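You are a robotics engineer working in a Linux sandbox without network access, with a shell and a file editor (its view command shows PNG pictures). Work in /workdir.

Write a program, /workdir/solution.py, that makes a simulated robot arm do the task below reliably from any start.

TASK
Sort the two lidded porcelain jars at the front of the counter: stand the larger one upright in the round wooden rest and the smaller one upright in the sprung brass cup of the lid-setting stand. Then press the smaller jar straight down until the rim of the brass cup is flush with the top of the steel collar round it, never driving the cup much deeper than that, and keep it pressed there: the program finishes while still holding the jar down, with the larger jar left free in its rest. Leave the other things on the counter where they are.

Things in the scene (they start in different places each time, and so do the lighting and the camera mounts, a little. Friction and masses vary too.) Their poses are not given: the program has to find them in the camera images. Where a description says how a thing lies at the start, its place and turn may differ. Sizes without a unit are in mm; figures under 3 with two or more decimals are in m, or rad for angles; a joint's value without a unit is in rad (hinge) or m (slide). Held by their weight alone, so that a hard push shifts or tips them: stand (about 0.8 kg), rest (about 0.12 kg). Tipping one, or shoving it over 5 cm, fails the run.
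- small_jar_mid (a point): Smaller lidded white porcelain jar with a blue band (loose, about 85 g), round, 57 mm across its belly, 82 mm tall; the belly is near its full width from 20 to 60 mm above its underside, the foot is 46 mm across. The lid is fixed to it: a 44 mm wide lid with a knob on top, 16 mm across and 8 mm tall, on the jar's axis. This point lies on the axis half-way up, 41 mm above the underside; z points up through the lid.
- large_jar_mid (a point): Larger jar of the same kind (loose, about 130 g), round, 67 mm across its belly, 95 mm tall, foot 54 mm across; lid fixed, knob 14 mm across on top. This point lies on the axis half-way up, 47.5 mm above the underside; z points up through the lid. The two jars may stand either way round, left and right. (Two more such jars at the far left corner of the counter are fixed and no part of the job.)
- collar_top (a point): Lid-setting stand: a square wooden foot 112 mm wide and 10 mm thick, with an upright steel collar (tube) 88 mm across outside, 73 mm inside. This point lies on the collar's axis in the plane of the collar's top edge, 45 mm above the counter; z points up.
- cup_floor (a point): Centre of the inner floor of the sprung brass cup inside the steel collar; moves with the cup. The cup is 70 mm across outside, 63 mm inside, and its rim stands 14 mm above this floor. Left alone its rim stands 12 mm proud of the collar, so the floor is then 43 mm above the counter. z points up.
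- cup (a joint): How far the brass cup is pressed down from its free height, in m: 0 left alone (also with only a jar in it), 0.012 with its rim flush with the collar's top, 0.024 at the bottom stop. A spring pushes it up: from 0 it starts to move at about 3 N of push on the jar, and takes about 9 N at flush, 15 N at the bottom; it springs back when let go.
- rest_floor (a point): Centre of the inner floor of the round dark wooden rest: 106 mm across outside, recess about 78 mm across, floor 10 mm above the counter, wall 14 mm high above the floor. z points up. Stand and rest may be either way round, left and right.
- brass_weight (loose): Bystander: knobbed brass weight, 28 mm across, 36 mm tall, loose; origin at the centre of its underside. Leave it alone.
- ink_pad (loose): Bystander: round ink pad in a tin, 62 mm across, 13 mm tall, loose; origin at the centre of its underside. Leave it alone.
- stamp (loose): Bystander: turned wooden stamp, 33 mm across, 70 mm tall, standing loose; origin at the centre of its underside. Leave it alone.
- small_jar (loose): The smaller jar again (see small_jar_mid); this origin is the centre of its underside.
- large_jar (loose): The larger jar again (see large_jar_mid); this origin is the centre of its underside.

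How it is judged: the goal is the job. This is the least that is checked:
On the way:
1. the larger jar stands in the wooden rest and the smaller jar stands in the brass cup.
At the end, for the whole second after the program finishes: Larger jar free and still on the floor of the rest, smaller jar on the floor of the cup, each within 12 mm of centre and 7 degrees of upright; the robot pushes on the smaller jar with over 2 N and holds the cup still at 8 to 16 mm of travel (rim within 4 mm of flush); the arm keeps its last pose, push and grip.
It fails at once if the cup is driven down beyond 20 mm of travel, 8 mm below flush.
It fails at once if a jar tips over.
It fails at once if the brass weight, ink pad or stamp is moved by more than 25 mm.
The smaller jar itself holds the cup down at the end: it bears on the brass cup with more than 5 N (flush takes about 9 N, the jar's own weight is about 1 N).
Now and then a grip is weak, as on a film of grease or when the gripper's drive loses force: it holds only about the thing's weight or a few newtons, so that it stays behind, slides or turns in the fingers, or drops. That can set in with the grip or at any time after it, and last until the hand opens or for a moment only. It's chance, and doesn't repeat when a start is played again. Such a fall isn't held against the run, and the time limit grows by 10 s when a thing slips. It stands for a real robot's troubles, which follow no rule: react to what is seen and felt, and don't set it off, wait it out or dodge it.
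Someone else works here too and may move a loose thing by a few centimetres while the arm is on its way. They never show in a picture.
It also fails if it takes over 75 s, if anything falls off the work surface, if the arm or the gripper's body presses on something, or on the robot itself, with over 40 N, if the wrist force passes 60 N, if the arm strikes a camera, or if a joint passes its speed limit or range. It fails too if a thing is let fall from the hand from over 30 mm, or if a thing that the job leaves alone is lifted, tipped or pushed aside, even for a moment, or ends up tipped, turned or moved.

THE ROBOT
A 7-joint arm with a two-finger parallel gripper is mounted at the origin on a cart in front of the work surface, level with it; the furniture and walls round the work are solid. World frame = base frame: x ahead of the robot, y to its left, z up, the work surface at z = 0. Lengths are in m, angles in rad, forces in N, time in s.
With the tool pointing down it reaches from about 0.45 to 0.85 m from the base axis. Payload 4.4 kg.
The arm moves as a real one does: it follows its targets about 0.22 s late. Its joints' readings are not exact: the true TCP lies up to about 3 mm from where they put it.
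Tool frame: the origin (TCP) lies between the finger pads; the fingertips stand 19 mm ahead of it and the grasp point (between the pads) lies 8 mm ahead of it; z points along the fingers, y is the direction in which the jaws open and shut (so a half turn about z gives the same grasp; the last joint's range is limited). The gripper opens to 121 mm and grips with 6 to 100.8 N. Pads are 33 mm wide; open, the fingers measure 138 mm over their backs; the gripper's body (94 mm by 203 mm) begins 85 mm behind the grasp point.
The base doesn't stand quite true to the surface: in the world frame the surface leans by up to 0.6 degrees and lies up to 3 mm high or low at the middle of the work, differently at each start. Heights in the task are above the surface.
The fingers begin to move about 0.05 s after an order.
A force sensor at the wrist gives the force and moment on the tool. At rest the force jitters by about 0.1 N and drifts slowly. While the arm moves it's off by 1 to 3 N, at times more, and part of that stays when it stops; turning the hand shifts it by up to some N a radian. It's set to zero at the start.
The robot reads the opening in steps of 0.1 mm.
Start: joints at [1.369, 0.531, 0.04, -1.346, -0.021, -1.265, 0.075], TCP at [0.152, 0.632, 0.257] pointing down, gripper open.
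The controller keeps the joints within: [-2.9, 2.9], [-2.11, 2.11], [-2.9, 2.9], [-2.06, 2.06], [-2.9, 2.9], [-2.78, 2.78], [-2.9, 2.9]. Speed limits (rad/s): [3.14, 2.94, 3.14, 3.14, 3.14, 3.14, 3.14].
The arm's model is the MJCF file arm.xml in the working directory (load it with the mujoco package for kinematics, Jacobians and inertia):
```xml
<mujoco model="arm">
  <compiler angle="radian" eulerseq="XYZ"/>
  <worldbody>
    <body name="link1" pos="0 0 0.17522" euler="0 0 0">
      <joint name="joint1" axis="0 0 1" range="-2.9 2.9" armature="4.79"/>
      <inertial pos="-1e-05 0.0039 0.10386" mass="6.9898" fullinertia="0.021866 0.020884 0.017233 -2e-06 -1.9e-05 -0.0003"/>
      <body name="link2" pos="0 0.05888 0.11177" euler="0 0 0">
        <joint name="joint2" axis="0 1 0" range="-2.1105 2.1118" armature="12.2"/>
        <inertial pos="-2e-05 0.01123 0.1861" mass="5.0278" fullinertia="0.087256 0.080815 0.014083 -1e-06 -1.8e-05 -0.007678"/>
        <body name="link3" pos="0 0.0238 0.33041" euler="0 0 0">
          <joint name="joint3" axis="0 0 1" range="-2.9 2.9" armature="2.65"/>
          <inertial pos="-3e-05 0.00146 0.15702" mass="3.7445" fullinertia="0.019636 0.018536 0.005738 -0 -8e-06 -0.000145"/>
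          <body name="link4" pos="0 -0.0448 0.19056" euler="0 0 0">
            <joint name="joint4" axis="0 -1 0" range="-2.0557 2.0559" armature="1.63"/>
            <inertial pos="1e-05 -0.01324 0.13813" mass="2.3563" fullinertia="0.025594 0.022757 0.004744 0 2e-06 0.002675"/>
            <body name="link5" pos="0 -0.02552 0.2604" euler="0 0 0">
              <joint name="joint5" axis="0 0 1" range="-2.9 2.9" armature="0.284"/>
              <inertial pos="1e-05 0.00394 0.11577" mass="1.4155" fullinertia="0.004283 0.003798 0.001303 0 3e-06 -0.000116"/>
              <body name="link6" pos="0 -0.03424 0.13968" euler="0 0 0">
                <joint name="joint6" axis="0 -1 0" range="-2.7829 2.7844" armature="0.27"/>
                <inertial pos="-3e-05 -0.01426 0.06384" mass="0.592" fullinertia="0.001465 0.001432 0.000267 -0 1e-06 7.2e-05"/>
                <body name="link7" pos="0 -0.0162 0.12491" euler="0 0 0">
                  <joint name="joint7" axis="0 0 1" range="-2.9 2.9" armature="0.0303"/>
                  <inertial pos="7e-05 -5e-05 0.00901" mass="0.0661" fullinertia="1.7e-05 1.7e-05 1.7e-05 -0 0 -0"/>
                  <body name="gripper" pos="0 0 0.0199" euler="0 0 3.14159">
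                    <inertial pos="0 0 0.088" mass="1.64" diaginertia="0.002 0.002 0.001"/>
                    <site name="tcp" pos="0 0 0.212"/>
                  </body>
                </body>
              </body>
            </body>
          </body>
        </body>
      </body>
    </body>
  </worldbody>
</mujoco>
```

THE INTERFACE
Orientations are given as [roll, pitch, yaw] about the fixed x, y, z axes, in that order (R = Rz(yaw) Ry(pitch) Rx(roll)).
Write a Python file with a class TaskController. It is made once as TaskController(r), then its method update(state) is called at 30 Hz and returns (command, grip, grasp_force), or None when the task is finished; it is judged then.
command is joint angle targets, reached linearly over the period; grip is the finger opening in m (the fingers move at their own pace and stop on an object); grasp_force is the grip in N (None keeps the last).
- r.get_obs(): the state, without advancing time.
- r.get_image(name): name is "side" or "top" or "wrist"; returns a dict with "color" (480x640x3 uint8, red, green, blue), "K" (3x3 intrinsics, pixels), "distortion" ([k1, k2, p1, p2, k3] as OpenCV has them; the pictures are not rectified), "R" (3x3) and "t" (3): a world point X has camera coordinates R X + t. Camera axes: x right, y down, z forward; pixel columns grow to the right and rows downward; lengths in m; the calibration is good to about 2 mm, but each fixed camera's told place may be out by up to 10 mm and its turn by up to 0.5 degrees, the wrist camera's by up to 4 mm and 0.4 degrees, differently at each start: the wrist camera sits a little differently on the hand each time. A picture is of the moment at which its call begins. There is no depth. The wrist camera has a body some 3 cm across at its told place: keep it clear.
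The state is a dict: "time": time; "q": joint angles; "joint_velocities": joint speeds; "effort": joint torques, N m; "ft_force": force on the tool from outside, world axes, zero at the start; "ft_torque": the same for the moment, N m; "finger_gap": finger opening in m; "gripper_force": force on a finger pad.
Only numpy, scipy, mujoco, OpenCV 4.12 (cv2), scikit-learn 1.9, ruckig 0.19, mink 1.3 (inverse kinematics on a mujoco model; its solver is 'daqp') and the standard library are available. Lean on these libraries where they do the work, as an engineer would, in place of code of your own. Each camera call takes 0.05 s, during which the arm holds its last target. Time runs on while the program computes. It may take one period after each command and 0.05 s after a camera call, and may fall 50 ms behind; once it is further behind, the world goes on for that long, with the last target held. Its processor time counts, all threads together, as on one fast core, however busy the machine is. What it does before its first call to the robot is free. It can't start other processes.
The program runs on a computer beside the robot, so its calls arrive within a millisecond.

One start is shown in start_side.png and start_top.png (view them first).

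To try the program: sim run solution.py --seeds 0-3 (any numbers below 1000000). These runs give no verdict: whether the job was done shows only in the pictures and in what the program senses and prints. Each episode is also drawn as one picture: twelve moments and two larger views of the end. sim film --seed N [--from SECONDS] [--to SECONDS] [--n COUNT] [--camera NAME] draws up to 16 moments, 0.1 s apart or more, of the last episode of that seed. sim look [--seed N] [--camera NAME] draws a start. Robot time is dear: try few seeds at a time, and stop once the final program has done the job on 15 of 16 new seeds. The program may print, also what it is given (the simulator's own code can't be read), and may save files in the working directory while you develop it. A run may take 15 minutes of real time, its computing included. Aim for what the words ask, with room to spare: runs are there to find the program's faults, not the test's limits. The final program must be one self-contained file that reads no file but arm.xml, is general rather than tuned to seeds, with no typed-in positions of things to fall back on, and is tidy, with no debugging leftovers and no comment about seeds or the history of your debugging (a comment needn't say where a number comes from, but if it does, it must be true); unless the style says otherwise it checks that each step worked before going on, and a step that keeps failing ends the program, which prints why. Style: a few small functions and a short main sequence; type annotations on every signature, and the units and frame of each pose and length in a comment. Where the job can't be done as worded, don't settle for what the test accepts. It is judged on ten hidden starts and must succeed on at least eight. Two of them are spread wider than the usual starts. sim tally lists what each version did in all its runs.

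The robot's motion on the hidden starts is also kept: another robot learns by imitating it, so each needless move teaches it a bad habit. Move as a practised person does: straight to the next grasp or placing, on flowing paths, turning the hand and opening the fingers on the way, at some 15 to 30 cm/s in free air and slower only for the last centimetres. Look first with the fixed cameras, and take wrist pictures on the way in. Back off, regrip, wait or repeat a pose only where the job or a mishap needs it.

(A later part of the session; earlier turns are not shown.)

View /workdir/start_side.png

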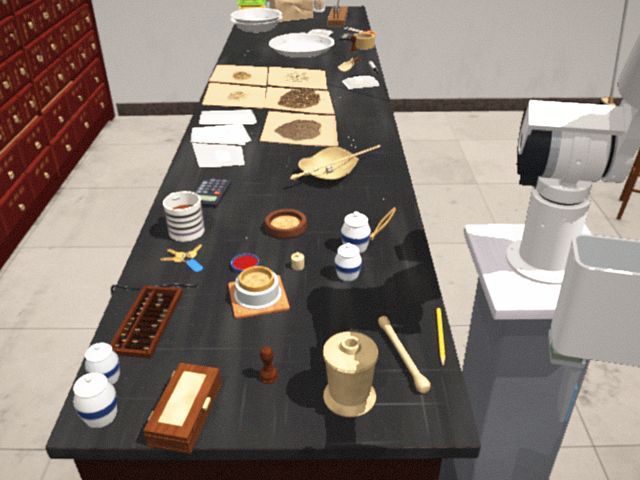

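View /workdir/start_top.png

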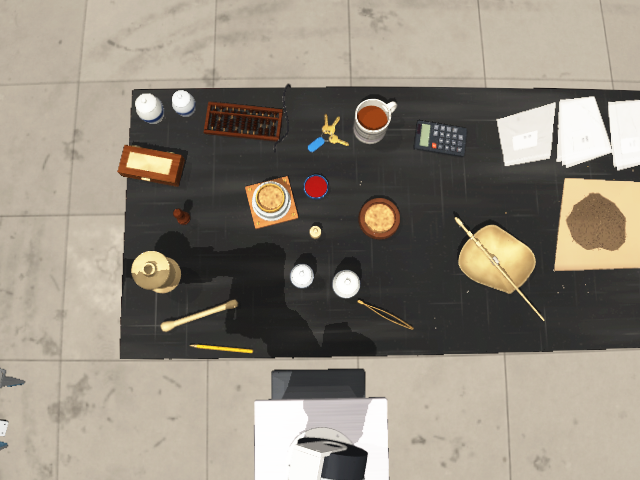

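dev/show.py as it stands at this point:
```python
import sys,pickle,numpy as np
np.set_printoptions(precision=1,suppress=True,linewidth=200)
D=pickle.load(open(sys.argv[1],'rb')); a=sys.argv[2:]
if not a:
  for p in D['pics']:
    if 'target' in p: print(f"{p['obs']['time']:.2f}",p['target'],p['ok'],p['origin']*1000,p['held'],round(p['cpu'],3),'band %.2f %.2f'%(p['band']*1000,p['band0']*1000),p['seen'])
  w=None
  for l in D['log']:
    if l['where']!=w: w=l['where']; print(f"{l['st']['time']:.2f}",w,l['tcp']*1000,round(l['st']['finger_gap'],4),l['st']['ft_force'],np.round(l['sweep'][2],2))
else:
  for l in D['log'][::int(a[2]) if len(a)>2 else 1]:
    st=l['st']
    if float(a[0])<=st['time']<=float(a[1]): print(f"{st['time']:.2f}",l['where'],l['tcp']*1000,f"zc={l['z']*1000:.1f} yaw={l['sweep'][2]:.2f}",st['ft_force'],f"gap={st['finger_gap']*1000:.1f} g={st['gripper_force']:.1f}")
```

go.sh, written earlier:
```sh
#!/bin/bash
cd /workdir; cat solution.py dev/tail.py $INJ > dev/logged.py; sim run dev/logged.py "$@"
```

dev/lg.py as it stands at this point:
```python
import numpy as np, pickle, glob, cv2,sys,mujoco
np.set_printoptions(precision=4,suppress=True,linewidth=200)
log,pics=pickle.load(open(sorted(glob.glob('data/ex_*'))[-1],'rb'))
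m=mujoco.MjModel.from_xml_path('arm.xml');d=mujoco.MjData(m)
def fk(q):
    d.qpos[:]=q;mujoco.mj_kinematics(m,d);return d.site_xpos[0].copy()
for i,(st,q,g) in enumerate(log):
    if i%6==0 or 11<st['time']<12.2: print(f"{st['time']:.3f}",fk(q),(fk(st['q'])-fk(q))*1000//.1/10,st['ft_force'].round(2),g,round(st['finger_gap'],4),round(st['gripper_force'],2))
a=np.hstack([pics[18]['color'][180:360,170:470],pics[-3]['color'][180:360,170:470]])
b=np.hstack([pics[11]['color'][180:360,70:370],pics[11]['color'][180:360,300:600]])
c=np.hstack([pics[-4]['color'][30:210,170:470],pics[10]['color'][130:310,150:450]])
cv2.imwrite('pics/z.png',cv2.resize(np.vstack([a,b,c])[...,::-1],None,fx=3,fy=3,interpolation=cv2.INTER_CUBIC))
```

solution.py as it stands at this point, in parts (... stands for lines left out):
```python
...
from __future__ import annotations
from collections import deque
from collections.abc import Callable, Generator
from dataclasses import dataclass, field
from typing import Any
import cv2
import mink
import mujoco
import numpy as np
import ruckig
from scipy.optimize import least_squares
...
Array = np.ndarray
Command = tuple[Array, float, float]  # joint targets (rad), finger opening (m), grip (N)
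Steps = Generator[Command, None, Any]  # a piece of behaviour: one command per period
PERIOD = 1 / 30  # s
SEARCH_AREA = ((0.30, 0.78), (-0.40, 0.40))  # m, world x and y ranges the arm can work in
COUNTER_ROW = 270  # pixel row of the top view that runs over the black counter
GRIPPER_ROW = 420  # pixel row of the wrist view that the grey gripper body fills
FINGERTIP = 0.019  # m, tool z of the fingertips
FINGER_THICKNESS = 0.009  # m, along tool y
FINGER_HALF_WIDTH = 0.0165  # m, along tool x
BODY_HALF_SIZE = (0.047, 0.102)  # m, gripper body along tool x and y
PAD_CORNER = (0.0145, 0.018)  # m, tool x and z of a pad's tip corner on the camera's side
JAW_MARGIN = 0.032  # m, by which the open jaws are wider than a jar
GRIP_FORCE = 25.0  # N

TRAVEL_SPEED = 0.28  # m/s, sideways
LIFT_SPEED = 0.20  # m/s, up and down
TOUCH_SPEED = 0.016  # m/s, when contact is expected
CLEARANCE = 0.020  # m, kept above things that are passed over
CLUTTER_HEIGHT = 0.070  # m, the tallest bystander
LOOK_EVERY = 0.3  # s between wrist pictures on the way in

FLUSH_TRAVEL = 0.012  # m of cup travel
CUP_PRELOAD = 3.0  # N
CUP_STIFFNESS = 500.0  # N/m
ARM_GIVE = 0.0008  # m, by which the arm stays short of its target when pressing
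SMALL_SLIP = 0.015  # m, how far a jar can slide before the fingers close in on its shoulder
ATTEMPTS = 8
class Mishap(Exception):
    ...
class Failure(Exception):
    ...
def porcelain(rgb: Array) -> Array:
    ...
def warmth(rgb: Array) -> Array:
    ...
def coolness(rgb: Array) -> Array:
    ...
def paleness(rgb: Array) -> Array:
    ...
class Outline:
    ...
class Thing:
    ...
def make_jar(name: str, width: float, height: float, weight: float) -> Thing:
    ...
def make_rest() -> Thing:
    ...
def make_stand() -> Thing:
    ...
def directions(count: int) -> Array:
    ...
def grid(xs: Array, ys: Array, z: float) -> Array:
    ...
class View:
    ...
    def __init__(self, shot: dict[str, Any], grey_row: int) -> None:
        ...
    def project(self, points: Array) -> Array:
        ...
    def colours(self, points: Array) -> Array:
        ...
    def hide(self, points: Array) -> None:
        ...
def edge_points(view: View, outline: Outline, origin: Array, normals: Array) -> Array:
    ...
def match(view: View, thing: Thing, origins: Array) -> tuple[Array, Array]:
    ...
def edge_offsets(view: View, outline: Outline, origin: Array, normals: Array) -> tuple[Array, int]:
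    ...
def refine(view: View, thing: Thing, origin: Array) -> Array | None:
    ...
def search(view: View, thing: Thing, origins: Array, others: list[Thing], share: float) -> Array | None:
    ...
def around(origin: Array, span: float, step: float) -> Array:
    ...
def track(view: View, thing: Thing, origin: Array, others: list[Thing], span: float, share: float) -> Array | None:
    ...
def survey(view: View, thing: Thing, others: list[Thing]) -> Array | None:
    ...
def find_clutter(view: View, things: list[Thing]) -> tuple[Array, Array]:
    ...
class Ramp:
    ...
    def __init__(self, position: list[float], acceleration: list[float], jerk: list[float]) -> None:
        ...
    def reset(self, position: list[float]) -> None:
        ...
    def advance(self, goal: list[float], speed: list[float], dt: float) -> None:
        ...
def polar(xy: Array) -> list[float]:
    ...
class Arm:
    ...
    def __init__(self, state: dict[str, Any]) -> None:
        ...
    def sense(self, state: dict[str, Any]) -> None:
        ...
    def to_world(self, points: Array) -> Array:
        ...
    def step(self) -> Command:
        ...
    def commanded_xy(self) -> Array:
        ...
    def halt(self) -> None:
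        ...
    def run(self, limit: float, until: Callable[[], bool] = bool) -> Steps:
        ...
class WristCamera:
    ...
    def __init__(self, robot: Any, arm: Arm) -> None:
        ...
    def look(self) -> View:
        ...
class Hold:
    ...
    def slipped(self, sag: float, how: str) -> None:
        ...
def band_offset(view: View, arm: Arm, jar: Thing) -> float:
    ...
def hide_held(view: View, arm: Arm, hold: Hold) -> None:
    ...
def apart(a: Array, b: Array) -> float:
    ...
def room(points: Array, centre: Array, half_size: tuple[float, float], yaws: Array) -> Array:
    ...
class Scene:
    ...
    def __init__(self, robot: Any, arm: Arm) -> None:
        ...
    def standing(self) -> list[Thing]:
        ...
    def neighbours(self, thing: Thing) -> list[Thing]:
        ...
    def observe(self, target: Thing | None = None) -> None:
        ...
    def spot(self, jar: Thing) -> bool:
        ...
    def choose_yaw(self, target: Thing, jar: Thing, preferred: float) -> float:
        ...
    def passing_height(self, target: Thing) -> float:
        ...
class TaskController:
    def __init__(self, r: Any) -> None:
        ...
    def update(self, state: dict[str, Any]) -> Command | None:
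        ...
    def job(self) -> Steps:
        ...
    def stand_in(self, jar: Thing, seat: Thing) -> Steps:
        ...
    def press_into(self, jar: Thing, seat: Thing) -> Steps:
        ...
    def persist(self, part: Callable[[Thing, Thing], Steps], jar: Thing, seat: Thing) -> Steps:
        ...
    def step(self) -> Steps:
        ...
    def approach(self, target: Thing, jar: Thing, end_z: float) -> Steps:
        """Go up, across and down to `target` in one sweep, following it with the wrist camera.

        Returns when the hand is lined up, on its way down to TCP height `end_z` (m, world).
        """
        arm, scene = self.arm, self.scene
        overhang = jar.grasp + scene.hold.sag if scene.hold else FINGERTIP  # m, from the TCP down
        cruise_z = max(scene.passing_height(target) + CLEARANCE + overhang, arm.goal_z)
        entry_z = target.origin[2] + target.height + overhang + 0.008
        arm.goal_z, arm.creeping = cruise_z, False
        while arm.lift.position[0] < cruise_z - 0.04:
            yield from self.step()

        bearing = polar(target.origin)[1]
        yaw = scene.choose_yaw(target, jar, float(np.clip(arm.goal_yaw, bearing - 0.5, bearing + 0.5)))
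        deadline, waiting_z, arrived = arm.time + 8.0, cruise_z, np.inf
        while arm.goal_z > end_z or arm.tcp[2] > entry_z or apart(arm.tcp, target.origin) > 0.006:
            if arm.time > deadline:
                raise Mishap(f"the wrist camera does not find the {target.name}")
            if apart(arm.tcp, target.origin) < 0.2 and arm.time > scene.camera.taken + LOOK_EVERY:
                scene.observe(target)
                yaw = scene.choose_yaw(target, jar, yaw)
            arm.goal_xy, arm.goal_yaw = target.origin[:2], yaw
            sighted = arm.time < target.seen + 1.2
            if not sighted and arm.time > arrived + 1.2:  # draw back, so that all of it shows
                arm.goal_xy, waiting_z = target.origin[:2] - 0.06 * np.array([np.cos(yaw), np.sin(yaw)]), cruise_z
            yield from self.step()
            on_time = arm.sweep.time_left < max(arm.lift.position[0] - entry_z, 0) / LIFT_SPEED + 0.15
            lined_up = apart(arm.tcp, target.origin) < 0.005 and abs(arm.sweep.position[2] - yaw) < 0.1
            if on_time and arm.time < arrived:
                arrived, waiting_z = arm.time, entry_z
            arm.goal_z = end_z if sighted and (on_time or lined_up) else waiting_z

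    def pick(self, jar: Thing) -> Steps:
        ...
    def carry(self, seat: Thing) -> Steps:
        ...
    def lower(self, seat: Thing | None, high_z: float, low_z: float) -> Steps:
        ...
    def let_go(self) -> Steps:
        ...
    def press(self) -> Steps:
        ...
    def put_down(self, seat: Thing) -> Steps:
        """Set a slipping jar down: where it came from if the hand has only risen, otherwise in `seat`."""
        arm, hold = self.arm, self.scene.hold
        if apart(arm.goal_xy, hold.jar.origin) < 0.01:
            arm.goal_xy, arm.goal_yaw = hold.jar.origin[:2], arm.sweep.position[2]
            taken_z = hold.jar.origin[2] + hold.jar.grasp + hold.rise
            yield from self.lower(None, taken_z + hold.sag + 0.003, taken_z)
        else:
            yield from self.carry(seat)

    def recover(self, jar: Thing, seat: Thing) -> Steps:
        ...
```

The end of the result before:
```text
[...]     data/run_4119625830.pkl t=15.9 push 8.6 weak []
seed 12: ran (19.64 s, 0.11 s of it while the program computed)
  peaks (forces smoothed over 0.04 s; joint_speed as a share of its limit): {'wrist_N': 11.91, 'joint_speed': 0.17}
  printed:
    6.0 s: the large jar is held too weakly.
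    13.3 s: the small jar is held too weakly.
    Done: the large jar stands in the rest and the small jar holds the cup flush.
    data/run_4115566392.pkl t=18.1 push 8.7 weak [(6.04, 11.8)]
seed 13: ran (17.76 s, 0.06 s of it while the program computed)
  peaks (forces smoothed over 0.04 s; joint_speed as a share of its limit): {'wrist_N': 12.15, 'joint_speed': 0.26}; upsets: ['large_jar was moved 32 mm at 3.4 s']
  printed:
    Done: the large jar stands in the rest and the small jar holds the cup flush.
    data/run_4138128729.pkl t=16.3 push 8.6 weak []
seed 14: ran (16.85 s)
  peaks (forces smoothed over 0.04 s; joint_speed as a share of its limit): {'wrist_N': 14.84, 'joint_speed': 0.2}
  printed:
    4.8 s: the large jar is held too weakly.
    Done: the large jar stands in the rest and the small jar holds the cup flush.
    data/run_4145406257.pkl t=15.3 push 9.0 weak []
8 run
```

```bash
cd /workdir; python dev/show.py data/run_4097575721.pkl 11.85 14.2 2; echo; python dev/show.py data/run_4060267287.pkl 4.9 5.6 2;echo; python dev/show.py data/run_4115566392.pkl 5.95 6.5 2;  python dev/show.py data/run_4115566392.pkl 13.1 13.7 2;echo; python dev/show.py data/run_4145406257.pkl 4.6 5.3 2; python dev/show.py data/run_4115566392.pkl | cut -c1-120
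```

```bash
cd /workdir; cat > dev/ends.py <<'E'
import sys,pickle,cv2,numpy as np
sys.path.insert(0,'.')
from solution import View
L=[]
for f in sys.argv[1:]:
    D=pickle.load(open(f,'rb')); th=[p for p in D['pics'] if 'things' in p][-1]['things']
    side,top,wr=D['pics'][-3:]; v=View(side,270); row=[]
    for k in('stand','rest'):
        u=v.project(th[k]+[0,0,.05]); row.append(cv2.resize(cv2.getRectSubPix(side['color'],(80,80),tuple(map(float,u))),(220,220),interpolation=cv2.INTER_CUBIC))
    row.append(wr['color'][125:345,210:430].copy()); im=np.hstack(row); cv2.putText(im,f[-10:-4],(3,15),0,.5,(255,255,0)); L.append(im)
while len(L)%3: L.append(L[0]*0)
cv2.imwrite('pics/z.png',np.vstack([np.hstack(L[i:i+3]) for i in range(0,len(L),3)])[...,::-1])
E
python dev/ends.py data/run_*
```

View /workdir/pics/z.png

```text
11.93 persist/press_into/carry/approach/step [ 606.5 -130.6  138.3] zc=138.5 yaw=-0.41 [-2.3 -2.2 -0.6] gap=56.5 g=25.0
12.00 persist/recover/put_down/carry/approach/step [ 606.7 -146.3  138.3] zc=138.9 yaw=-0.41 [-2.1 -0.1  0.4] gap=56.8 g=6.7
12.07 persist/recover/put_down/carry/approach/step [ 606.9 -164.2  138.6] zc=141.6 yaw=-0.41 [-2.4 -1.5 -1.1] gap=56.0 g=50.0
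12.13 persist/recover/put_down/carry/approach/step [ 606.7 -181.8  138.8] zc=146.4 yaw=-0.41 [-2.9 -1.5 -1.5] gap=56.0 g=50.0
12.25 persist/recover/put_down/carry/approach/step [ 606.6 -205.2  140.5] zc=152.9 yaw=-0.41 [-2.3 -3.5 -1.7] gap=56.0 g=50.0
12.32 persist/recover/put_down/carry/approach/step [ 606.9 -212.8  142.6] zc=152.1 yaw=-0.41 [-2.5 -2.1 -1.5] gap=56.0 g=50.0
12.38 persist/recover/put_down/carry/approach/step [ 607.4 -217.3  145.9] zc=147.4 yaw=-0.41 [-2.1 -1.6 -0.8] gap=56.0 g=50.0
12.45 persist/recover/put_down/carry/approach/step [ 608.1 -219.7  148.2] zc=139.2 yaw=-0.41 [-2.5 -1.2 -0. ] gap=56.0 g=50.0
12.57 persist/recover/put_down/carry/approach/step [ 608.3 -221.2  148.2] zc=123.4 yaw=-0.41 [-2.9 -1.1  0.1] gap=56.0 g=50.0
12.63 persist/recover/put_down/carry/approach/step [ 609.3 -221.7  145.3] zc=117.5 yaw=-0.41 [-2.  -1.3  0.7] gap=56.0 g=50.0
12.70 persist/recover/put_down/carry/approach/step [ 609.4 -221.8  138.4] zc=115.3 yaw=-0.41 [-1.9 -1.3 -0.1] gap=56.0 g=50.0
12.77 persist/recover/put_down/carry/approach/step [ 608.4 -221.5  130.1] zc=115.0 yaw=-0.41 [-2.2 -1.5 -2.1] gap=56.0 g=50.0
12.88 persist/recover/put_down/carry/lower/step [ 607.3 -221.1  119.8] zc=113.9 yaw=-0.41 [-2.3 -1.2 -1.7] gap=56.0 g=50.0
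12.95 persist/recover/put_down/carry/lower/step [ 607.4 -221.1  117.3] zc=112.7 yaw=-0.41 [-2.7 -1.1 -1.1] gap=56.0 g=50.0
13.02 persist/recover/put_down/carry/lower/step [ 607.7 -221.2  116. ] zc=111.6 yaw=-0.41 [-2.2 -1.3 -0.9] gap=56.0 g=50.0
13.08 persist/recover/put_down/carry/lower/step [ 607.9 -221.3  115.1] zc=110.6 yaw=-0.41 [-2.4 -1.  -0.8] gap=56.0 g=50.0
13.15 persist/recover/put_down/carry/lower/step [ 608.  -221.3  114. ] zc=109.5 yaw=-0.41 [-2.7 -1.3 -0.7] gap=56.0 g=50.0
13.22 persist/recover/put_down/carry/lower/step [ 608.  -221.3  112.9] zc=108.4 yaw=-0.41 [-2.7 -1.7 -0.7] gap=56.0 g=50.0
13.28 persist/recover/put_down/carry/lower/step [ 607.9 -221.3  111.7] zc=107.4 yaw=-0.41 [-2.3 -1.3 -0.6] gap=56.0 g=50.0
13.35 persist/recover/put_down/carry/lower/step [ 607.8 -221.3  110.4] zc=106.3 yaw=-0.41 [-2.7 -1.3 -0.9] gap=56.0 g=50.0
13.42 persist/recover/put_down/carry/lower/step [ 607.8 -221.3  109.3] zc=105.2 yaw=-0.41 [-2.6 -1.1 -0.8] gap=56.0 g=50.0
13.48 persist/recover/put_down/carry/lower/step [ 607.7 -221.4  108.1] zc=104.2 yaw=-0.41 [-2.6 -0.9 -1. ] gap=56.0 g=50.0
13.55 persist/recover/put_down/carry/lower/step [ 607.7 -221.4  107. ] zc=103.1 yaw=-0.41 [-2.4 -0.9 -0.7] gap=56.0 g=50.0
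13.62 persist/recover/put_down/carry/lower/step [ 607.7 -221.3  105.9] zc=102.0 yaw=-0.41 [-2.4 -1.1 -1. ] gap=56.0 g=50.0
13.68 persist/recover/put_down/carry/lower/step [ 607.7 -221.3  104.8] zc=101.0 yaw=-0.41 [-2.3 -1.1 -0.8] gap=56.0 g=50.0
13.75 persist/recover/put_down/carry/lower/step [ 607.7 -221.3  103.7] zc=99.9 yaw=-0.41 [-2.3 -1.3 -1. ] gap=56.0 g=50.0
13.82 persist/recover/put_down/carry/lower/step [ 607.7 -221.3  102.7] zc=98.8 yaw=-0.41 [-2.5 -1.1 -0.9] gap=56.0 g=50.0
13.88 persist/recover/put_down/carry/lower/step [ 607.7 -221.3  101.6] zc=97.8 yaw=-0.41 [-2.3 -1.1 -0.7] gap=56.0 g=50.0
13.95 persist/recover/put_down/carry/lower/step [ 607.7 -221.3  100.5] zc=96.7 yaw=-0.41 [-2.5 -1.2 -0.5] gap=56.0 g=50.0
14.02 persist/recover/put_down/carry/lower/step [ 607.7 -221.3   99.4] zc=95.6 yaw=-0.41 [-2.6 -1.1 -0.6] gap=56.0 g=50.0
14.08 persist/recover/let_go/run [ 607.9 -221.4   98.5] zc=98.5 yaw=-0.41 [-2.4 -1.   3.3] gap=56.0 g=50.0
14.15 persist/recover/let_go/run [ 608.1 -221.5   97.8] zc=98.5 yaw=-0.41 [-2.4 -1.5  3. ] gap=56.6 g=7.1

4.93 persist/stand_in/carry/approach/step [512.4  93.7 155.5] zc=155.2 yaw=0.34 [ 1.1  1.7 -0.7] gap=65.6 g=25.0
5.00 persist/recover/put_down/carry/approach/step [518.7  76.5 155.5] zc=155.2 yaw=0.34 [ 0.4  0.9 -0.5] gap=65.7 g=14.7
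5.12 persist/recover/put_down/carry/approach/step [527.9  46.8 155.5] zc=159.3 yaw=0.33 [ 0.6 -0.7 -2. ] gap=64.9 g=50.0
5.18 persist/recover/put_down/carry/approach/step [531.8  32.  155.7] zc=164.3 yaw=0.33 [-0.4  2.8 -2. ] gap=64.9 g=50.0
5.25 persist/recover/put_down/carry/approach/step [536.4  14.2 156.9] zc=168.5 yaw=0.33 [ 0.4  1.4 -1.6] gap=64.9 g=50.0
5.32 persist/recover/put_down/carry/approach/step [540.6  -4.8 159.3] zc=169.7 yaw=0.32 [ 1.7  0.1 -1.4] gap=64.9 g=50.0
5.43 persist/recover/put_down/carry/approach/step [545.9 -36.9 164.8] zc=162.2 yaw=0.32 [ 1.2 -0.4 -1.6] gap=64.9 g=50.0
5.50 persist/recover/put_down/carry/approach/step [547.9 -52.2 166.7] zc=152.5 yaw=0.31 [ 1.3  1.9 -0.4] gap=64.9 g=50.0
5.57 persist/recover/put_down/carry/approach/step [549.6 -68.7 166.1] zc=139.9 yaw=0.31 [0.7 0.5 0.5] gap=64.9 g=50.0

5.97 persist/stand_in/carry/approach/step [ 498.  -241.4   73. ] zc=116.4 yaw=0.05 [ 0.4  1.1 -2.4] gap=65.2 g=25.0
6.04 persist/recover/put_down/carry/approach/step [ 498.8 -241.6   84.4] zc=129.8 yaw=0.05 [ 0.5  1.4 -1.6] gap=65.2 g=11.8
6.11 persist/recover/put_down/carry/approach/step [ 499.1 -241.8   96.7] zc=143.1 yaw=0.05 [ 0.5  0.3 -1.3] gap=64.5 g=50.0
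6.17 persist/recover/put_down/carry/approach/step [ 499.4 -241.7  109.4] zc=155.2 yaw=0.05 [-0.2  1.  -1.1] gap=64.5 g=50.0
6.24 persist/recover/put_down/carry/approach/step [ 499.9 -241.2  122.4] zc=164.0 yaw=0.05 [-0.5  1.  -1. ] gap=64.5 g=50.0
6.31 persist/recover/put_down/carry/approach/step [ 500.9 -239.5  135.1] zc=168.8 yaw=0.05 [-0.5 -0.1 -1.3] gap=64.5 g=50.0
6.38 persist/recover/put_down/carry/approach/step [ 502.9 -235.9  146.6] zc=170.1 yaw=0.05 [-0.1 -0.3 -0.9] gap=64.5 g=50.0
6.44 persist/recover/put_down/carry/approach/step [ 506.  -229.6  155.9] zc=170.2 yaw=0.05 [-0.6 -1.  -0.9] gap=64.5 g=50.0
13.11 persist/press_into/pick/run [573.1  20.4  49.8] zc=48.5 yaw=0.05 [-0.7  2.4  4.7] gap=56.0 g=25.3
13.18 persist/press_into/carry/approach/step [573.2  20.4  49.8] zc=48.6 yaw=0.05 [-1.2  2.5  6.8] gap=56.0 g=25.0
13.29 persist/recover/let_go/run [573.3  20.4  49.7] zc=49.7 yaw=0.05 [-0.3  1.7  1.7] gap=56.1 g=18.6
13.36 persist/recover/let_go/run [573.2  20.3  49.5] zc=49.7 yaw=0.05 [0.  1.2 0.1] gap=57.1 g=0.1
13.43 persist/recover/let_go/run [573.2  20.2  49.5] zc=49.7 yaw=0.05 [-0.1  1.1  0.2] gap=64.3 g=0.0
13.49 persist/recover/run [573.2  20.2  49.5] zc=49.7 yaw=0.05 [0.  1.2 0.1] gap=74.0 g=0.0
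13.56 persist/recover/run [573.   20.1  49.5] zc=49.7 yaw=0.05 [-0.2  1.   0.4] gap=81.7 g=0.0
13.62 persist/recover/run [572.7  20.1  49.4] zc=49.7 yaw=0.05 [0.1 1.  0.3] gap=87.2 g=0.0
13.69 persist/recover/run [572.6  20.1  49.4] zc=49.7 yaw=0.05 [-0.1  0.9  0.3] gap=88.6 g=0.0

4.62 persist/stand_in/pick/run [545.5 -72.3  54.6] zc=53.2 yaw=0.88 [ 1.7 -1.3  2.2] gap=65.2 g=25.9
4.68 persist/stand_in/carry/approach/step [545.5 -72.3  54.5] zc=53.2 yaw=0.88 [-0.5  1.5  7.8] gap=65.2 g=25.0
4.80 persist/stand_in/carry/approach/step [545.5 -72.3  54.5] zc=57.6 yaw=0.88 [-1.   1.5  7.2] gap=65.2 g=25.0
4.87 persist/recover/let_go/run [545.5 -72.3  54.4] zc=54.5 yaw=0.88 [-0.3  0.6  0.6] gap=65.4 g=12.1
4.93 persist/recover/let_go/run [545.5 -72.4  54.4] zc=54.5 yaw=0.88 [ 0.1  0.2 -0. ] gap=69.0 g=0.0
5.00 persist/recover/run [545.5 -72.5  54.5] zc=54.5 yaw=0.88 [-0.   0.2 -0. ] gap=78.1 g=0.0
5.07 persist/recover/run [545.2 -72.5  54.5] zc=54.5 yaw=0.88 [-0.   0.3 -0. ] gap=87.0 g=0.0
5.13 persist/recover/run [545.1 -72.5  54.5] zc=54.5 yaw=0.88 [-0.1  0.2  0.1] gap=95.2 g=0.0
5.20 persist/recover/run [545.  -72.5  54.5] zc=54.5 yaw=0.88 [-0.2  0.2 -0. ] gap=98.0 g=0.0
3.71 large jar False [ 498. -238.    0.] None 0.025 band nan nan ['stand', 'small jar']
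4.03 large jar True [ 498.  -242.7    0. ] None 0.025 band nan nan ['stand', 'large jar', 'small jar']
4.34 large jar True [ 498.6 -241.5    0. ] None 0.011 band nan nan ['large jar']
4.66 large jar True [ 499.  -241.4    0. ] None 0.016 band nan nan ['large jar']
4.74 large jar True [ 499.2 -241.5    0. ] None 0.018 band nan nan ['large jar']
7.44 rest True [508.2 214.8   0. ] large jar 0.018 band -1.28 -0.12 ['rest']
7.76 rest True [508.9 212.8   0. ] large jar 0.014 band -1.35 -0.12 ['rest', 'small jar']
8.07 rest True [509.7 212.1   0. ] large jar 0.015 band -1.27 -0.12 ['rest']
8.39 rest True [510.3 211.7   0. ] large jar 0.014 band -1.25 -0.12 ['rest']
10.84 large jar True [509.4 208.4  10. ] None 0.023 band nan nan ['rest', 'large jar']
11.29 small jar True [573.7  17.9   0. ] None 0.014 band nan nan ['rest', 'large jar', 'small jar']
11.61 small jar True [573.1  18.6   0. ] None 0.018 band nan nan ['rest', 'small jar']
11.93 small jar True [573.   19.6   0. ] None 0.019 band nan nan ['small jar']
12.24 small jar True [572.3  20.1   0. ] None 0.01 band nan nan ['small jar']
12.46 small jar True [572.7  20.1   0. ] None 0.017 band nan nan ['small jar']
13.99 small jar True [573.  20.   0.] None 0.012 band nan nan ['small jar']
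14.86 stand False [ 658.7 -159.9    0. ] small jar 0.025 band 0.01 -0.40 []
15.18 stand True [ 659.7 -162.4    0. ] small jar 0.013 band 0.01 -0.40 ['stand']
15.49 stand True [ 659.2 -161.9    0. ] small jar 0.012 band -0.03 -0.40 ['stand']
15.81 stand True [ 658.  -161.4    0. ] small jar 0.016 band -0.02 -0.40 ['stand']
16.12 stand True [ 657.6 -161.2    0. ] small jar 0.01 band -0.01 -0.40 ['stand']
18.14 stand True [ 657.6 -161.2    0. ] small jar 0.008 band -0.01 -0.40 []
0.00 persist/stand_in/pick/approach/step [151.7 631.7 257.2] 0.1212 [0. 0. 0.] 1.34
4.74 persist/stand_in/pick/run [ 499.4 -242.6  114.5] 0.099 [-0.1  0.8 -1. ] 0.05
5.53 persist/stand_in/carry/approach/step [ 499.4 -242.1   54.4] 0.0652 [-0.4  1.4  7.8] 0.05
6.04 persist/recover/put_down/carry/approach/step [ 498.8 -241.6   84.4] 0.0652 [ 0.5  1.4 -1.6] 0.05
8.51 persist/recover/put_down/carry/lower/step [509.6 211.8 100.1] 0.0645 [ 0.2  1.1 -2.8] 0.05
9.97 persist/recover/let_go/run [510.4 211.7  69.9] 0.0645 [-0.5  0.9  3.9] 0.05
10.14 persist/recover/run [510.7 211.6  69.1] 0.0772 [ 0.   1.  -0.2] 0.05
10.62 persist/stand_in/run [510.1 211.5  69.6] 0.099 [ 0.2  1.1 -0.2] 0.05
10.84 persist/press_into/pick/approach/step [509.8 211.4  70.3] 0.099 [ 0.3  0.6 -0.6] 0.05
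12.46 persist/press_into/pick/run [572.9  21.9 106.6] 0.0891 [0.3 1.  0.7] 0.05
13.18 persist/press_into/carry/approach/step [573.2  20.4  49.8] 0.056 [-1.2  2.5  6.8] 0.05
13.29 persist/recover/let_go/run [573.3  20.4  49.7] 0.0561 [-0.3  1.7  1.7] 0.05
13.46 persist/recover/run [573.2  20.2  49.5] 0.0691 [ 0.1  1.2 -0.1] 0.05
13.94 persist/press_into/pick/run [573.1  20.1  49.6] 0.0891 [0.1 1.2 0.2] 0.05
14.41 persist/press_into/carry/approach/step [573.1  20.1  49. ] 0.056 [-0.7  1.6  4.7] 0.05
16.27 persist/press_into/carry/lower/step [ 657.4 -159.7  112.8] 0.056 [ 0.2  0.6 -0.7] 0.05
16.91 persist/press_into/press/step [ 657.7 -161.4   93.3] 0.056 [-0.5  1.5  3.4] 0.05
18.14  [ 658.  -161.5   81.6] 0.056 [-1.3  1.1  8.9] 0.05
```

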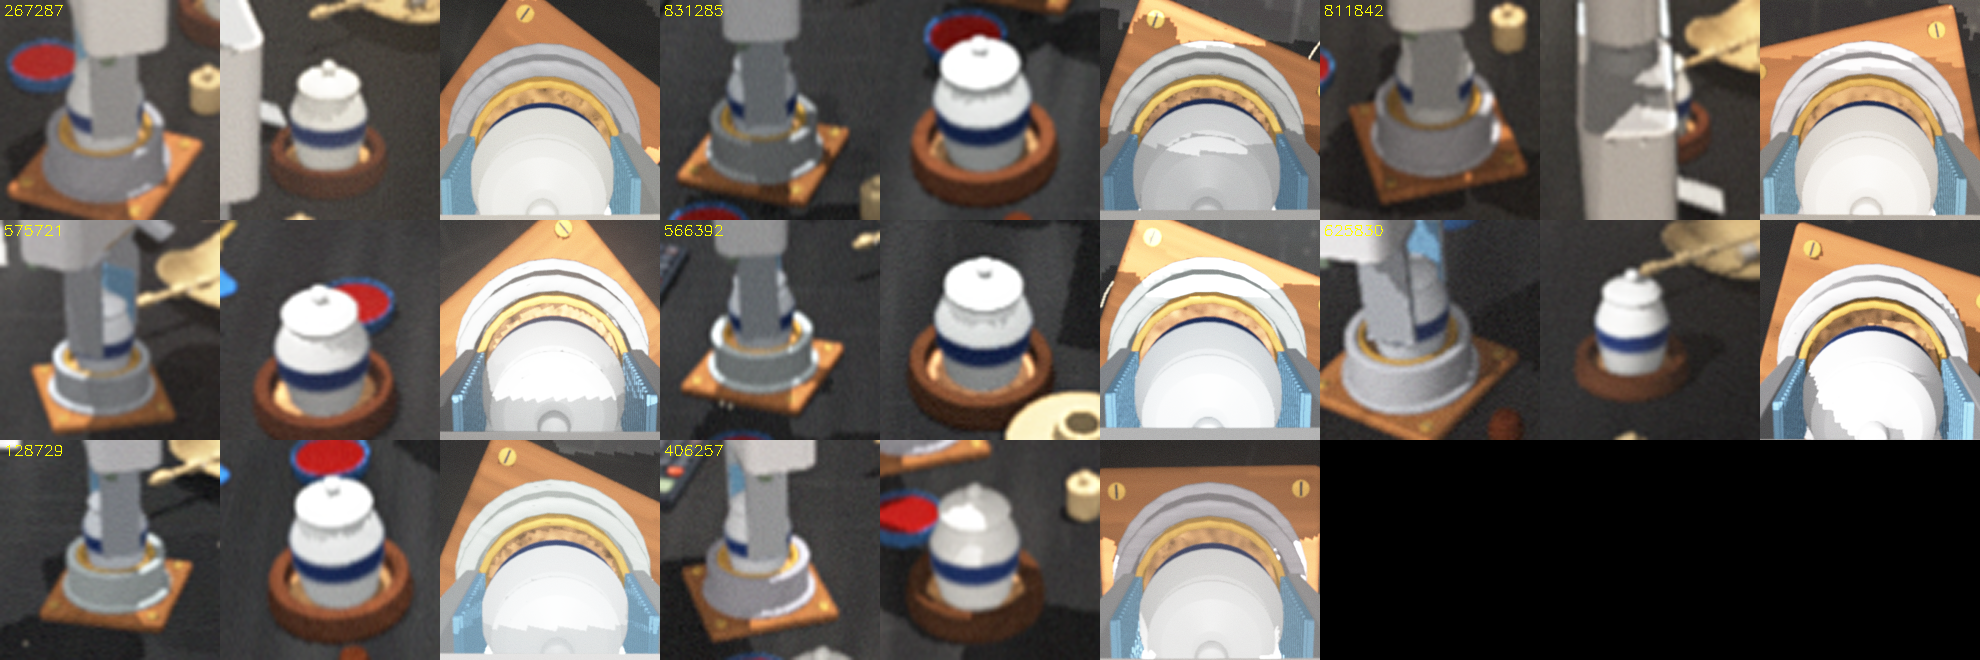

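```bash
cd /workdir; python - <<'E'
s=open('solution.py').read()
def rep(a,b):
    global s
    assert s.count(a)==1,a
    s=s.replace(a,b)
rep("CLEARANCE = 0.020  # m, kept above things that are passed over","CLEARANCE = 0.024  # m, kept above things that are passed over; allows for a small slip")
rep("""        overhang = jar.grasp + scene.hold.sag if scene.hold else FINGERTIP  # m, from the TCP down
        cruise_z = max(scene.passing_height(target) + CLEARANCE + overhang, arm.goal_z)
        entry_z = target.origin[2] + target.height + overhang + 0.008
""","""        overhang, sag = (jar.grasp, scene.hold.sag) if scene.hold else (FINGERTIP, 0.0)  # m, below the TCP
        cruise_z = max(scene.passing_height(target) + overhang + max(CLEARANCE, sag + 0.009), arm.goal_z)
        entry_z = target.origin[2] + target.height + overhang + sag + 0.008
""")
rep("if apart(arm.goal_xy, hold.jar.origin) < 0.01:","if apart(arm.commanded_xy(), hold.jar.origin) < 0.01:")
open('solution.py','w').write(s)
E
cat > dev/inj_drop.py <<'E'

_S={}
def inject(s,st,c):
    h=s.scene.hold
    if 'who' not in _S:
        k=int(abs(s.scene.large.origin[0])*1e5+_tm.time_ns()//1000); _S['who']=['large jar','small jar'][k%2]; _S['d']=[.5,.9,1.2][k//2%3]
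    if h and h.aloft and h.jar.name==_S['who'] and 't' not in _S: _S['t']=st['time']+_S['d']; _S['gap']=h.gap; print('inject',_S)
    if 't' in _S and _S['t']<st['time']<_S['t']+.2: return c[0],_S['gap']+.002,c[2]
    return c
E
mv data/run_* old/; INJ=dev/inj_drop.py dev/go.sh --seeds 15-20 | grep -v drawn
```

```text
seed 15: ran (20.06 s, 0.09 s of it while the program computed)
  peaks (forces smoothed over 0.04 s; joint_speed as a share of its limit): {'wrist_N': 14.66, 'joint_speed': 0.21}
  printed:
    inject {'who': 'small jar', 'd': 0.9, 't': 11.9583, 'gap': 0.056211000000000004}
    12.0 s: the small jar is held too weakly.
    12.3 s: the small jar slid down in the fingers.
    12.6 s: the small jar slipped out of the fingers.
    Stopped: the small jar is not seen standing anywhere near the hand.
    data/run_4335001553.pkl t=18.6 push -0.3 weak [(12.04, 4.0), (12.07, 0.0), (12.11, 0.0), (12.14, 0.0), (12.18, 0.0), (12.21, 0.0), (12.24, 0.0), (12.28, 0.0), (12.31, 0.0), (12.34, 0.0), (12.38, 0.0), (12.41, 0.0)]
seed 16: ran (14.1 s, 0.08 s of it while the program computed)
  peaks (forces smoothed over 0.04 s; joint_speed as a share of its limit): {'wrist_N': 7.79, 'joint_speed': 0.16}; upsets: ['large_jar was moved 20 mm at 3.5 s']
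  printed:
    inject {'who': 'large jar', 'd': 0.5, 't': 5.9333, 'gap': 0.06543600000000001}
    6.0 s: the large jar is held too weakly.
    6.3 s: the large jar slid down in the fingers.
    6.6 s: the large jar slipped out of the fingers.
    Stopped: the large jar is not seen standing anywhere near the hand.
    data/run_4277102899.pkl t=12.6 push -2.4 weak [(6.02, 3.5), (6.05, 0.0), (6.08, 0.0), (6.12, 0.0), (6.15, 0.0), (6.18, 0.0), (6.22, 0.0), (6.25, 0.0), (6.28, 0.0), (6.32, 0.0), (6.35, 0.0), (6.38, 0.0)]
seed 17: ran (20.3 s)
  peaks (forces smoothed over 0.04 s; joint_speed as a share of its limit): {'wrist_N': 19.01, 'joint_speed': 0.27}
  printed:
    inject {'who': 'small jar', 'd': 1.2, 't': 12.166699999999999, 'gap': 0.056211000000000004}
    12.2 s: the small jar is held too weakly.
    12.5 s: the small jar slid down in the fingers.
    12.8 s: the small jar slipped out of the fingers.
    Stopped: the small jar is not seen standing anywhere near the hand.
    data/run_4286319807.pkl t=18.8 push -1.1 weak [(12.25, 3.5), (12.28, 0.0), (12.32, 0.0), (12.4, 0.0), (12.43, 0.0), (12.47, 0.0), (12.5, 0.0), (12.53, 0.0), (12.57, 0.0), (12.6, 0.0), (12.63, 0.0), (12.72, 0.0)]
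seed 18: ran (20.36 s, 0.06 s of it while the program computed)
  peaks (forces smoothed over 0.04 s; joint_speed as a share of its limit): {'wrist_N': 19.04, 'joint_speed': 0.47}; upsets: ['large_jar was moved 35 mm at 2.3 s']
  printed:
    5.2 s: the large jar is held too weakly.
    inject {'who': 'small jar', 'd': 0.5, 't': 12.2917, 'gap': 0.055842}
    12.4 s: the small jar is held too weakly.
    12.6 s: the small jar slid down in the fingers.
    12.9 s: the small jar slipped out of the fingers.
    Stopped: the small jar is not seen standing anywhere near the hand.
    data/run_4317760740.pkl t=18.9 push -0.0 weak [(12.39, 2.3), (12.43, 0.0), (12.46, 0.0), (12.49, 0.0), (12.53, 0.0), (12.56, 0.0), (12.59, 0.0), (12.62, 0.0), (12.71, 0.0), (12.74, 0.0), (12.78, 0.0), (12.81, 0.0)]
seed 19: ran (18.73 s, 0.07 s of it while the program computed)
  peaks (forces smoothed over 0.04 s; joint_speed as a share of its limit): {'wrist_N': 21.45, 'joint_speed': 0.21}
  printed:
    inject {'who': 'small jar', 'd': 0.5, 't': 10.6333, 'gap': 0.056088000000000006}
    10.7 s: the small jar is held too weakly.
    11.0 s: the small jar slid down in the fingers.
    11.2 s: the small jar slipped out of the fingers.
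    Stopped: the small jar is not seen standing anywhere near the hand.
    data/run_4362175328.pkl t=17.2 push -0.2 weak [(10.73, 2.2), (10.77, 0.0), (10.8, 0.0), (10.83, 0.0), (10.87, 0.0), (10.9, 0.0), (10.93, 0.0), (10.97, 0.0), (11.05, 0.0), (11.08, 0.0), (11.12, 0.0), (11.15, 0.0)]
seed 20: ran (13.87 s)
  peaks (forces smoothed over 0.04 s; joint_speed as a share of its limit): {'wrist_N': 8.5, 'joint_speed': 0.21}; upsets: ['large_jar was moved 26 mm at 3.1 s']
  printed:
    inject {'who': 'large jar', 'd': 0.5, 't': 5.7, 'gap': 0.065559}
    5.8 s: the large jar is held too weakly.
    6.0 s: the large jar slid down in the fingers.
    6.4 s: the large jar slipped out of the fingers.
    Stopped: the large jar is not seen standing anywhere near the hand.
    data/run_4328184051.pkl t=12.4 push -0.9 weak [(5.78, 3.9), (5.82, 0.0), (5.85, 0.0), (5.88, 0.0), (5.92, 0.0), (5.95, 0.0), (5.98, 0.0), (6.02, 0.0), (6.05, 0.0), (6.08, 0.0), (6.12, 0.0), (6.15, 0.0)]
6 run
```

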